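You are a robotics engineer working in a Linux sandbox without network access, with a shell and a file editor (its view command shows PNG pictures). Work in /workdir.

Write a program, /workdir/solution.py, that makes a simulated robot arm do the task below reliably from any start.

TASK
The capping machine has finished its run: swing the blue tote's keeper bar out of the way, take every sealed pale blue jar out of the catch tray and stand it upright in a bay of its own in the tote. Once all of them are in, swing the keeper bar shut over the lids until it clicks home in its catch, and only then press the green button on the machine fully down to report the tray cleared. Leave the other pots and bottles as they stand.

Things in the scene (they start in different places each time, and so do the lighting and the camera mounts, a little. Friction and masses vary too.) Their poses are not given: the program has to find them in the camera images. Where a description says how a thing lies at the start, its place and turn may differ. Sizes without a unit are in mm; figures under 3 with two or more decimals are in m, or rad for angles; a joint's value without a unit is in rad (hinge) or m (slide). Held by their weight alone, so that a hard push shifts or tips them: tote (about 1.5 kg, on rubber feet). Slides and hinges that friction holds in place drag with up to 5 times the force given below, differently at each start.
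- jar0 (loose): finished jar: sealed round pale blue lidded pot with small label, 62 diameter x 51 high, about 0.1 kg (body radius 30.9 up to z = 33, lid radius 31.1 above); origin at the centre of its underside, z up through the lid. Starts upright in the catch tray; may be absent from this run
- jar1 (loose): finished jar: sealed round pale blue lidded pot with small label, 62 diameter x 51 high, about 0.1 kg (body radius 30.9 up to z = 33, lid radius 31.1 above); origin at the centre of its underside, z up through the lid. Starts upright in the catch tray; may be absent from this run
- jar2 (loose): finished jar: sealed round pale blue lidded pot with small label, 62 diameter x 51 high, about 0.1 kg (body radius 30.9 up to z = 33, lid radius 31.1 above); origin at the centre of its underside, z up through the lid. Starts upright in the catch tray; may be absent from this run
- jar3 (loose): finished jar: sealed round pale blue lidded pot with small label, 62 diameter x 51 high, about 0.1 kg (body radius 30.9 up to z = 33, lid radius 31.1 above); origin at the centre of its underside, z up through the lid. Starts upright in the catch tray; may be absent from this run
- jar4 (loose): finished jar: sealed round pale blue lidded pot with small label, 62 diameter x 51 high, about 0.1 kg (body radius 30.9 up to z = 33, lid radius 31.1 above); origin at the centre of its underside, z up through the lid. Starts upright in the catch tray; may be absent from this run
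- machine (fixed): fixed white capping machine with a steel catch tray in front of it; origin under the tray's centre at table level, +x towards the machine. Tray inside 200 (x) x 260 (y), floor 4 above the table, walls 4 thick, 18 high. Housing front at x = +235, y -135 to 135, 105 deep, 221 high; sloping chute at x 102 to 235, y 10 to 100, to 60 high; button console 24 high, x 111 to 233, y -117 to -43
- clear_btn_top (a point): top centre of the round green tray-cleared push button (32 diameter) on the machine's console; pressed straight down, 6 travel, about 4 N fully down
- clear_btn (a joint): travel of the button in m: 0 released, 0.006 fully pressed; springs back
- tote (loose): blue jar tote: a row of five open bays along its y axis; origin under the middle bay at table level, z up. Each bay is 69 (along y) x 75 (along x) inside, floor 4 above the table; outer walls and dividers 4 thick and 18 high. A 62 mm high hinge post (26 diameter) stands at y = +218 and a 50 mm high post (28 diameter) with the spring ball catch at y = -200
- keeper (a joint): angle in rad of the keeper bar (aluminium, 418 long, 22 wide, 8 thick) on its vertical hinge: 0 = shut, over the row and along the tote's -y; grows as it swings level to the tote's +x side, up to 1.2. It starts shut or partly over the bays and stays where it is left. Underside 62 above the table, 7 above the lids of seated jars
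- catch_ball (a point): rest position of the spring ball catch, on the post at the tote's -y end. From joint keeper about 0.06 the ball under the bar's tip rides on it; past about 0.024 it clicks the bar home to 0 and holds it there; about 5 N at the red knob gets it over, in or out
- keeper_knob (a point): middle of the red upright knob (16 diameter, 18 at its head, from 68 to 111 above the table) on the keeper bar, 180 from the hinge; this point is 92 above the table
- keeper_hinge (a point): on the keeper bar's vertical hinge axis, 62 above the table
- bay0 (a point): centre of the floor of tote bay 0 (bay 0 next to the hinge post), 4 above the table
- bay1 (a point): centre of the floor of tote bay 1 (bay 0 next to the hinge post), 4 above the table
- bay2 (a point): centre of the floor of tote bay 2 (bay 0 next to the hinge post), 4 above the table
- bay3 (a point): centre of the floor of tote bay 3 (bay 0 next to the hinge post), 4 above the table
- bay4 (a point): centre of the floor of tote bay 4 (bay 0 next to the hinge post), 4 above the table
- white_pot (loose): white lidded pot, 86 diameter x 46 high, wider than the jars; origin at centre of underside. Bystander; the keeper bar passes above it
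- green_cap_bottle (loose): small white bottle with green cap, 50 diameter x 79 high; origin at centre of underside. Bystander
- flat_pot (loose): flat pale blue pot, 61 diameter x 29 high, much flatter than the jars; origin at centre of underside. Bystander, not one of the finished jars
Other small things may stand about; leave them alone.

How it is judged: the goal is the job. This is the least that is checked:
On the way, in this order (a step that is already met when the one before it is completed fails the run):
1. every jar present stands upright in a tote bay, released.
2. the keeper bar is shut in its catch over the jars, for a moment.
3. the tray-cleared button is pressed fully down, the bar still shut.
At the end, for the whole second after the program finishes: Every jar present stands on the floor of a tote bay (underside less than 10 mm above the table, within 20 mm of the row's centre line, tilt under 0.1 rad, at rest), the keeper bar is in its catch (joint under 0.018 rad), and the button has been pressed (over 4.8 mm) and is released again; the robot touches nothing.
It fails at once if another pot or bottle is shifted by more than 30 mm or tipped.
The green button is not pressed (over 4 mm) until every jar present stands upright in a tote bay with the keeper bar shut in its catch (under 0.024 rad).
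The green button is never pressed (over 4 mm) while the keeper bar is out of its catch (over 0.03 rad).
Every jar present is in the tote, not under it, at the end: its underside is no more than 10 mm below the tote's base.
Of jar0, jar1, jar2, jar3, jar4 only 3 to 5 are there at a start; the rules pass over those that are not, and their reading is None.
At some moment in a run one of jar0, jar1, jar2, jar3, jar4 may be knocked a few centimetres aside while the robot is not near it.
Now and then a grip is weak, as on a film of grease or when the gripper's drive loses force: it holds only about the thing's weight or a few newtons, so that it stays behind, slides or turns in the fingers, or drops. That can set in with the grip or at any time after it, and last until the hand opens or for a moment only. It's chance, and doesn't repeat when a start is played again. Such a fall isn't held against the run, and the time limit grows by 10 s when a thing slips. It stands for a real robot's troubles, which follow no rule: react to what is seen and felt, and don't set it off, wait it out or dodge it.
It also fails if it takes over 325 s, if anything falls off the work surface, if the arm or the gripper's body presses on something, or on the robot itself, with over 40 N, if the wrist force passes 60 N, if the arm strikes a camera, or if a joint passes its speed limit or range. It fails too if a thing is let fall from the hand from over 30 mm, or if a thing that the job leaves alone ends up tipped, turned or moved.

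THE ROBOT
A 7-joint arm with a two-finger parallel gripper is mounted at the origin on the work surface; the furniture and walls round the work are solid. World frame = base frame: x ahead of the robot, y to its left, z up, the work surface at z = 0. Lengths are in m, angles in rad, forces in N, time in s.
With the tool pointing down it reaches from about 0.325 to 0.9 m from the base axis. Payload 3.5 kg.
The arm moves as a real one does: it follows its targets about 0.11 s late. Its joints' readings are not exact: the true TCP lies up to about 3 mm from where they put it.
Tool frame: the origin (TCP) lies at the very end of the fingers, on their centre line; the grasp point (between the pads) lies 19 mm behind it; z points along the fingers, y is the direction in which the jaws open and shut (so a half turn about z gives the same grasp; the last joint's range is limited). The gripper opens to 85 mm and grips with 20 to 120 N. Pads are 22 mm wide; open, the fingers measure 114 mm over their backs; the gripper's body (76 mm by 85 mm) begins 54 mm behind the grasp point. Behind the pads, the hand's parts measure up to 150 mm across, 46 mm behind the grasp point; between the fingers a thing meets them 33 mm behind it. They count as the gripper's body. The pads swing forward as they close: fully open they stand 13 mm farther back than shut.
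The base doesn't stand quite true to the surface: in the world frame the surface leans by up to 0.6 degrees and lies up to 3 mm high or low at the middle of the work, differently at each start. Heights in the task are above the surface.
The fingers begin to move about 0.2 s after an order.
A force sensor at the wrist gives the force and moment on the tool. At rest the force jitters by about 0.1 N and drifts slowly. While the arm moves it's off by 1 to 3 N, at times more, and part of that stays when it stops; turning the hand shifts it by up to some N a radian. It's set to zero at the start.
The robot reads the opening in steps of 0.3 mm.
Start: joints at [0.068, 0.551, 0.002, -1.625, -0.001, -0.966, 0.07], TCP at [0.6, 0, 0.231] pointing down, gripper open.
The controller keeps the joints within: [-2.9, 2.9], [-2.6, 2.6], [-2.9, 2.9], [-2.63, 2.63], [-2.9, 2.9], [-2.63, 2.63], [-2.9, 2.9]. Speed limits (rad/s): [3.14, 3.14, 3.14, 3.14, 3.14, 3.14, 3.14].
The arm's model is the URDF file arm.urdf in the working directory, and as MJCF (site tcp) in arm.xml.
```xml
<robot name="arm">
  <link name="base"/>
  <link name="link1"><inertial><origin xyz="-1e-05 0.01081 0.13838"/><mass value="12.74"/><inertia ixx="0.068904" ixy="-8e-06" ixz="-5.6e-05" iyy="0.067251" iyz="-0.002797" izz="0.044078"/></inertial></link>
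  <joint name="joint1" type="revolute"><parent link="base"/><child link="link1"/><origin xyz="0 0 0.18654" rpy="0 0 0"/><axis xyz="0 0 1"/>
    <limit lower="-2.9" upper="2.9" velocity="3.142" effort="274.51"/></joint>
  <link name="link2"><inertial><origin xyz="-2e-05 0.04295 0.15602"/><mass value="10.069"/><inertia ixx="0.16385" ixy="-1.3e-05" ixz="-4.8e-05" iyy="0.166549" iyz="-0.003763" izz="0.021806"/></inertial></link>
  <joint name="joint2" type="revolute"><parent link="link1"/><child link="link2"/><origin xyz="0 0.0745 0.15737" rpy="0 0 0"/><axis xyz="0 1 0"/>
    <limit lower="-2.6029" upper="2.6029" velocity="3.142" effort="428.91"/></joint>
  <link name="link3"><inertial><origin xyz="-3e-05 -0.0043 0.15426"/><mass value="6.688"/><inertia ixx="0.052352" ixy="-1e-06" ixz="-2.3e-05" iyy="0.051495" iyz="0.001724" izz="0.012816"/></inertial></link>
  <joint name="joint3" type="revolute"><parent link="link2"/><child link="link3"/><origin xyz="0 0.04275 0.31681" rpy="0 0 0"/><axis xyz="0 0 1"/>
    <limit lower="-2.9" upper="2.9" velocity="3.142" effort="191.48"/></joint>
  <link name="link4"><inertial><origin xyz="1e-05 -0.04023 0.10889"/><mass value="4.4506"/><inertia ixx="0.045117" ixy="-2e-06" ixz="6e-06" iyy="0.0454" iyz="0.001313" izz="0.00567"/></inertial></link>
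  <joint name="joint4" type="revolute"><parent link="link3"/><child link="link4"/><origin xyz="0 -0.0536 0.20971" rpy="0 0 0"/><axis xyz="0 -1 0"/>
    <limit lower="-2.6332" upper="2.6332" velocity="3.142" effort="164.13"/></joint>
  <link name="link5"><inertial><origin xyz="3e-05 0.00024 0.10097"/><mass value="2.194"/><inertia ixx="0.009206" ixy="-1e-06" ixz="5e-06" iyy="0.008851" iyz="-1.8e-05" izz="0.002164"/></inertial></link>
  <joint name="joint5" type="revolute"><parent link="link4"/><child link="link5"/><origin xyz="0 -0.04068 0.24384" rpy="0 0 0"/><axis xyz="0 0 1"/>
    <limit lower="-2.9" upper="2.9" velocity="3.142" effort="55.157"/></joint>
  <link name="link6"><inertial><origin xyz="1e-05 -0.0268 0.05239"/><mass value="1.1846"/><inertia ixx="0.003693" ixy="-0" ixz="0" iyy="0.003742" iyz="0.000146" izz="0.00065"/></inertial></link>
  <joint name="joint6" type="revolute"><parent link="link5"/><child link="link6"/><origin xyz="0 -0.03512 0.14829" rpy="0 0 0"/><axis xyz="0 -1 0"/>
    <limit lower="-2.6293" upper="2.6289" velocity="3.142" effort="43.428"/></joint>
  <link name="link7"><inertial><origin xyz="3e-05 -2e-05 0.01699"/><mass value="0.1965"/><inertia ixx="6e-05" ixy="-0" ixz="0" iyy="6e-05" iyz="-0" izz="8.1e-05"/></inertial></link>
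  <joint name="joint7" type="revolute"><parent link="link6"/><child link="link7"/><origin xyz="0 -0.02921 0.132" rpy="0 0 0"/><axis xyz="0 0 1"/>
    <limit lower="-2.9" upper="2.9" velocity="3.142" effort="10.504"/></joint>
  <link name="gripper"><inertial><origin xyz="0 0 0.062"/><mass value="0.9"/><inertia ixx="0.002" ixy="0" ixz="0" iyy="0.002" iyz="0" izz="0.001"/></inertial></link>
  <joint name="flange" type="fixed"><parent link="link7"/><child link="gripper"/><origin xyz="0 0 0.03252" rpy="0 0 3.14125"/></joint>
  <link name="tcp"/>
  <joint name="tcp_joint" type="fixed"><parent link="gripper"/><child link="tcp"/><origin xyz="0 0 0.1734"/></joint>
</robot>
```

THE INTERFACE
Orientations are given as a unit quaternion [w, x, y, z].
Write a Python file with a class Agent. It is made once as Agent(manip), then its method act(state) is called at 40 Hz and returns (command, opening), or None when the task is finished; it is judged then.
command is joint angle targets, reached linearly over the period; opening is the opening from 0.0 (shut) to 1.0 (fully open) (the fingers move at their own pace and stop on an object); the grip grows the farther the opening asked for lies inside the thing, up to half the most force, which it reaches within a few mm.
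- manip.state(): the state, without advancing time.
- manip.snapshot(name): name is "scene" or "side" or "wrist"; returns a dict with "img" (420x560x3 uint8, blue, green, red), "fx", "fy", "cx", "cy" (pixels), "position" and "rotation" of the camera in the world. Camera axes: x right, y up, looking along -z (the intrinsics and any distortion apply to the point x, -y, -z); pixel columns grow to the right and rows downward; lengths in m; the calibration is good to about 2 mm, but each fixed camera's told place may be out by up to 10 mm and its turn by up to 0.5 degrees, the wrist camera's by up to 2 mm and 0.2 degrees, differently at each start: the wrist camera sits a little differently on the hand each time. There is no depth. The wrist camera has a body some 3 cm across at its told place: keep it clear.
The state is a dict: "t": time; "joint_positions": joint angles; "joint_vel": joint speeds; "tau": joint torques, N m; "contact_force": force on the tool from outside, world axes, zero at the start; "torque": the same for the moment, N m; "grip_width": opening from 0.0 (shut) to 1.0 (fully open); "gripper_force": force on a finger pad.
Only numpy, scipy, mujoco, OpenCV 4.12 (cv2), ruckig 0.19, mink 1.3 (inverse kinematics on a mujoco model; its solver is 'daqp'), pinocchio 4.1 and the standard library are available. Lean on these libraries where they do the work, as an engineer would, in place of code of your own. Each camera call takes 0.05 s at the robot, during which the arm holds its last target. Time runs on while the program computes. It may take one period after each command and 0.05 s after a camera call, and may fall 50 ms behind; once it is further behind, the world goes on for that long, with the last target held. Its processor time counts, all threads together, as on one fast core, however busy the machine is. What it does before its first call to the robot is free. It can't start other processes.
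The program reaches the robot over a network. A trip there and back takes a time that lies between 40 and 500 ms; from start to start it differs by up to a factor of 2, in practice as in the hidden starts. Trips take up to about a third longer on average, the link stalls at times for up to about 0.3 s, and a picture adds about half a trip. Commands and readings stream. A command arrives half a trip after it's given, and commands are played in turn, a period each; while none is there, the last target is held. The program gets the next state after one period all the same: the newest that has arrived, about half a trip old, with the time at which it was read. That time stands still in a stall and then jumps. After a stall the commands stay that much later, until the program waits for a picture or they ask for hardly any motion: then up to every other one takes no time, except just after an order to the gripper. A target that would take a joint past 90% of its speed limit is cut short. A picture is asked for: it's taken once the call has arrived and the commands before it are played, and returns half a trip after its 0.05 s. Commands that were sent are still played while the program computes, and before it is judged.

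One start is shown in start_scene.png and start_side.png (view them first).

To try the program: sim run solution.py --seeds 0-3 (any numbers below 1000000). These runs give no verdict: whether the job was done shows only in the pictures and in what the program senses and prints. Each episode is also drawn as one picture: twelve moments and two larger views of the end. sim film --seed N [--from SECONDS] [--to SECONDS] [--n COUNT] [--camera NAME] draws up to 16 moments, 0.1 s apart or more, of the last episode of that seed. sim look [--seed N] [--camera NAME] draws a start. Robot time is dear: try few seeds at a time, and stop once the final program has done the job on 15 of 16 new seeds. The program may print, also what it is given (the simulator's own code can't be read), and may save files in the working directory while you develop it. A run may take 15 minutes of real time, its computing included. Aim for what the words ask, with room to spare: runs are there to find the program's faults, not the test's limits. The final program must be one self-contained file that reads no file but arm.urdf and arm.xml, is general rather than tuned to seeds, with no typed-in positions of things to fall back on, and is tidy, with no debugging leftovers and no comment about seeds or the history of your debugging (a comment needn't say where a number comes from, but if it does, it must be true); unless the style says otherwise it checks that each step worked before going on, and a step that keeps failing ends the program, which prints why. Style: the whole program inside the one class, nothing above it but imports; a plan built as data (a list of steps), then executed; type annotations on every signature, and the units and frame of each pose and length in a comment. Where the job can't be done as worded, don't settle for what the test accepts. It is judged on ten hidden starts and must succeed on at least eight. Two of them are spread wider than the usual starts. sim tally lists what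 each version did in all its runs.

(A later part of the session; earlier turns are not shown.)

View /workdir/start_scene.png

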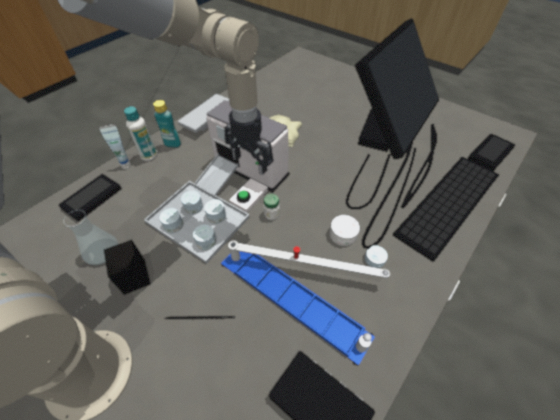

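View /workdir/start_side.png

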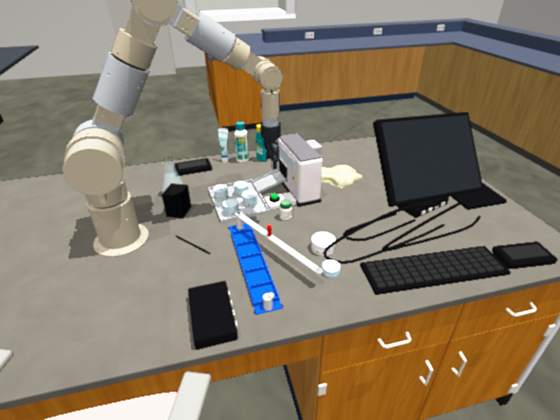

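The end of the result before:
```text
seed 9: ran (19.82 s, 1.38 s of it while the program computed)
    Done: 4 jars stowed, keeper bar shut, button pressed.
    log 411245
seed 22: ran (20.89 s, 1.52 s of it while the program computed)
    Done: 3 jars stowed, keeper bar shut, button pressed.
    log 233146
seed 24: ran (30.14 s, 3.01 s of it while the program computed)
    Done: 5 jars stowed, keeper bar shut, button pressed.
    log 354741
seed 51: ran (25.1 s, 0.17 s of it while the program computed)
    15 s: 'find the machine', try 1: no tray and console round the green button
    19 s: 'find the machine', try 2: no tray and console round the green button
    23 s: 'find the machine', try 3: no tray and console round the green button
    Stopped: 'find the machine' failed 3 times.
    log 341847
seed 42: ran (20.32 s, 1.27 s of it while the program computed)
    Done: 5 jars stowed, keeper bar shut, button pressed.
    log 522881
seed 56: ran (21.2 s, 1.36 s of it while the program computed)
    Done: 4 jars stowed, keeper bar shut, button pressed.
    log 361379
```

```bash
cd /workdir; for t in 411245 233146 354741 522881 361379; do echo $t; grep -e "_find_jars #1[1-9]" -e _is_jar -e "_measure_tote #6" -e "knob #6" data/r_$t.log | sed 's/ d \[[^]]*\]//; s/cpu.*//; s/ 0\.  *0\.  *0\. //' | awk '/_is_jar/{printf "%s ",$NF;next}{print}'; echo; done; python3 -c "
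import pickle,cv2,numpy as np
R=[]
for t in '411245 233146 354741 341847 522881 361379'.split():
    S=pickle.load(open(f'data/r_{t}.pkl','rb'))['shots']; R.append(np.hstack([cv2.resize(S[i]['img'],(420,315),interpolation=cv2.INTER_AREA) for i in (2,7,10,11)]))
cv2.imwrite('m.png',np.vstack(R))"
```

View /workdir/m.png

```text
411245
  10.5 _measure_tote #6 5 [ 488.7 -270.9    0.2   62.4   -0.8   -2.5] sup 0.88 
  10.5 _find_knob #6 5 [ 323.6 -558.    92.2   ] sup 0.00 
  10.5 _find_knob #6 5 [ 548.8 -217.6   92.2   ] sup 0.85 
  17.3 _find_jars #11 2 [494.4 108.    3.7  ] sup 0.82 
  17.3 _find_jars #11 2 [600.6 133.8   1.6  ] sup 0.74 
  17.3 _find_jars #11 2 [526.1 211.6   1.7  ] sup 0.83 
  17.3 _find_jars #11 2 [467.  282.4   3.   ] sup 0.80 
0.82 0.45 0.71 0.27 0.82 0.55 0.79 0.56   18.2 _find_jars #12 1 [494.3 108.5   2.3  ] sup 0.99 
  18.2 _find_jars #12 1 [525.9 211.4   2.3  ] sup 0.86 
  18.2 _find_jars #12 1 [600.6 133.6   2.3  ] sup 0.72 
  18.2 _find_jars #12 1 [467.  282.9   2.3  ] sup 0.80 
0.99 0.47 0.86 0.57 0.73 0.50 0.81 0.49 
233146
  10.9 _measure_tote #6 5 [ 517.1 -221.9   -1.4   49.2   -0.2   -1.2] sup 0.86 
  10.9 _find_knob #6 5 [ 570.7 -172.    90.6   ] sup 0.78 
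  10.9 _find_knob #6 5 [ 334.8 -532.1   90.6   ] sup 0.00 
  18.2 _find_jars #11 2 [453.1 301.8   1.1  ] sup 0.69 
  18.2 _find_jars #11 2 [558.5 162.2   2.2  ] sup 0.84 
  18.2 _find_jars #11 2 [532.7 256.1   1.6  ] sup 0.73 
  18.2 _find_jars #11 2 [567.6 202.1   3.2  ] sup 0.18 
  18.2 _find_jars #11 2 [433.2 152.7 -15.9  ] sup 0.24 
  18.2 _find_jars #11 2 [577.7 239.  -20.4  ] sup 0.13 
0.71 0.53 0.84 0.56 0.75 0.54   19.2 _find_jars #12 1 [533.  256.2   1.6  ] sup 0.86 
  19.2 _find_jars #12 1 [558.7 162.7   1.6  ] sup 0.79 
  19.2 _find_jars #12 1 [453.3 301.4   1.6  ] sup 0.74 
  19.2 _find_jars #12 1 [435.9 149.2   1.6  ] sup 0.23 
  19.2 _find_jars #12 1 [564.8 202.5   1.6  ] sup 0.17 
0.88 0.54 0.79 0.61 0.71 0.55 
354741
  10.5 _measure_tote #6 5 [ 519.9 -261.    -3.6  -70.3   -1.3    8. ] sup 0.75 
  10.5 _find_knob #6 5 [ 547.4 -224.6   88.4   ] sup 0.66 
  10.5 _find_knob #6 5 [ 344.4 -540.5   88.4   ] sup 0.00 
  17.5 _find_jars #11 2 [498.  179.9   5.   ] sup 0.78 
  17.5 _find_jars #11 2 [598.3 139.4   4.3  ] sup 0.60 
  17.5 _find_jars #11 2 [551.6 329.8   2.9  ] sup 0.55 
  17.5 _find_jars #11 2 [643.9 305.4   3.2  ] sup 0.56 
  17.5 _find_jars #11 2 [570.2 240.1   7.9  ] sup 0.61 
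  17.5 _find_jars #11 2 [641.7 244.5   2.3  ] sup 0.22 
  17.5 _find_jars #11 2 [624.9 191.2  -6.5  ] sup 0.18 
  17.5 _find_jars #11 2 [498.2 216.5  -8.   ] sup 0.17 
0.79 0.51 0.61 0.40 0.57 0.42 0.55 0.62 0.60 0.47   18.5 _find_jars #12 1 [644.5 304.5   4.3  ] sup 0.72 
  18.5 _find_jars #12 1 [498.4 179.9   4.3  ] sup 0.62 
  18.5 _find_jars #12 1 [552.  328.9   4.3  ] sup 0.64 
  18.5 _find_jars #12 1 [599.9 140.    4.3  ] sup 0.46 
  18.5 _find_jars #12 1 [571.  241.4   4.3  ] sup 0.68 
0.70 0.65 0.63 0.42 0.61 0.54 0.69 0.61   27.2 _find_jars #17 5 [570.9 242.4   3.3   0.   -0.3  45.9] sup 0.70 
  27.2 _find_jars #17 5 [552.1 333.1   4.4   0.  -22.2 165. ] sup 0.70 
  27.2 _find_jars #17 5 [644.4 306.7   7.9   0.  -68.8 154.7] sup 0.82 
  27.2 _find_jars #17 5 [497.8 181.6   5.8   0.   14.9  64.9] sup 0.64 
  27.2 _find_jars #17 5 [600.  140.1   7.3   0.  -73.2  42.9] sup 0.64 
  27.2 _find_jars #17 5 [688.5 116.6 -12.9   0.  260.3 229.1] sup 0.33 
  27.2 _find_jars #17 5 [ 671.1 -370.4  -24.9    0.  -401.5  104.7] sup 0.87 
  27.2 _find_jars #17 5 [ 549.1  144.     9.7    0.  -171.1  161.9] sup 0.21 
  27.2 _find_jars #17 5 [ 487.7  225.7  -46.1    0.   359.3 -538.6] sup 0.38 
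  27.2 _find_jars #17 5 [699.6 113.5 -23.3   0.    0.6 -50.8] sup 0.37 
0.71 0.67 0.68 0.58 0.81 0.70 0.64 0.56 0.65 0.53 0.82 0.59 
522881
  10.6 _measure_tote #6 5 [ 526.4 -138.7    1.9   40.8   -1.     7.5] sup 0.85 
  10.6 _find_knob #6 5 [561.7 -96.   93.9  ] sup 0.74 
  17.5 _find_jars #11 2 [538.4 265.7   7.9  ] sup 0.85 
  17.5 _find_jars #11 2 [483.5 182.1   9.1  ] sup 0.84 
  17.5 _find_jars #11 2 [603.6 190.3   7.7  ] sup 0.80 
  17.5 _find_jars #11 2 [590.2 357.6   9.2  ] sup 0.80 
  17.5 _find_jars #11 2 [477.3 357.9   9.7  ] sup 0.76 
0.85 0.44 0.82 0.44 0.79 0.38 0.80 0.35 0.75 0.48   18.6 _find_jars #12 1 [603.3 190.1   9.1  ] sup 0.88 
  18.6 _find_jars #12 1 [483.5 181.9   9.1  ] sup 0.84 
  18.6 _find_jars #12 1 [590.3 357.6   9.1  ] sup 0.77 
  18.6 _find_jars #12 1 [538.5 265.1   9.1  ] sup 0.84 
  18.6 _find_jars #12 1 [477.5 358.6   9.1  ] sup 0.82 
  18.6 _find_jars #12 1 [555.2 307.1   9.1  ] sup 0.21 
0.86 0.53 0.82 0.42 0.77 0.42 0.84 0.31 0.82 0.66 
361379
  11.3 _measure_tote #6 5 [ 454.3 -247.7    1.1   33.4   -0.1   -4.7] sup 0.86 
  11.3 _find_knob #6 5 [ 505.7 -199.2   93.1   ] sup 0.91 
  11.3 _find_knob #6 5 [ 320.3 -540.1   93.1   ] sup 0.00 
  18.5 _find_jars #11 2 [526.8 127.3   2.   ] sup 0.72 
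  18.5 _find_jars #11 2 [420.6  82.8  -0.2  ] sup 0.77 
  18.5 _find_jars #11 2 [459.7 245.3     0. ] sup 0.80 
  18.5 _find_jars #11 2 [366.9 245.9   3.3  ] sup 0.72 
0.75 0.57 0.76 0.51 0.80 0.53 0.73 0.41   19.5 _find_jars #12 1 [420.5  82.6   1.   ] sup 0.86 
  19.5 _find_jars #12 1 [527.  127.7   1.   ] sup 0.75 
  19.5 _find_jars #12 1 [366.3 247.4   1.   ] sup 0.76 
  19.5 _find_jars #12 1 [459.7 245.1   1.   ] sup 0.79 
0.86 0.58 0.76 0.59 0.77 0.43 0.80 0.36
```

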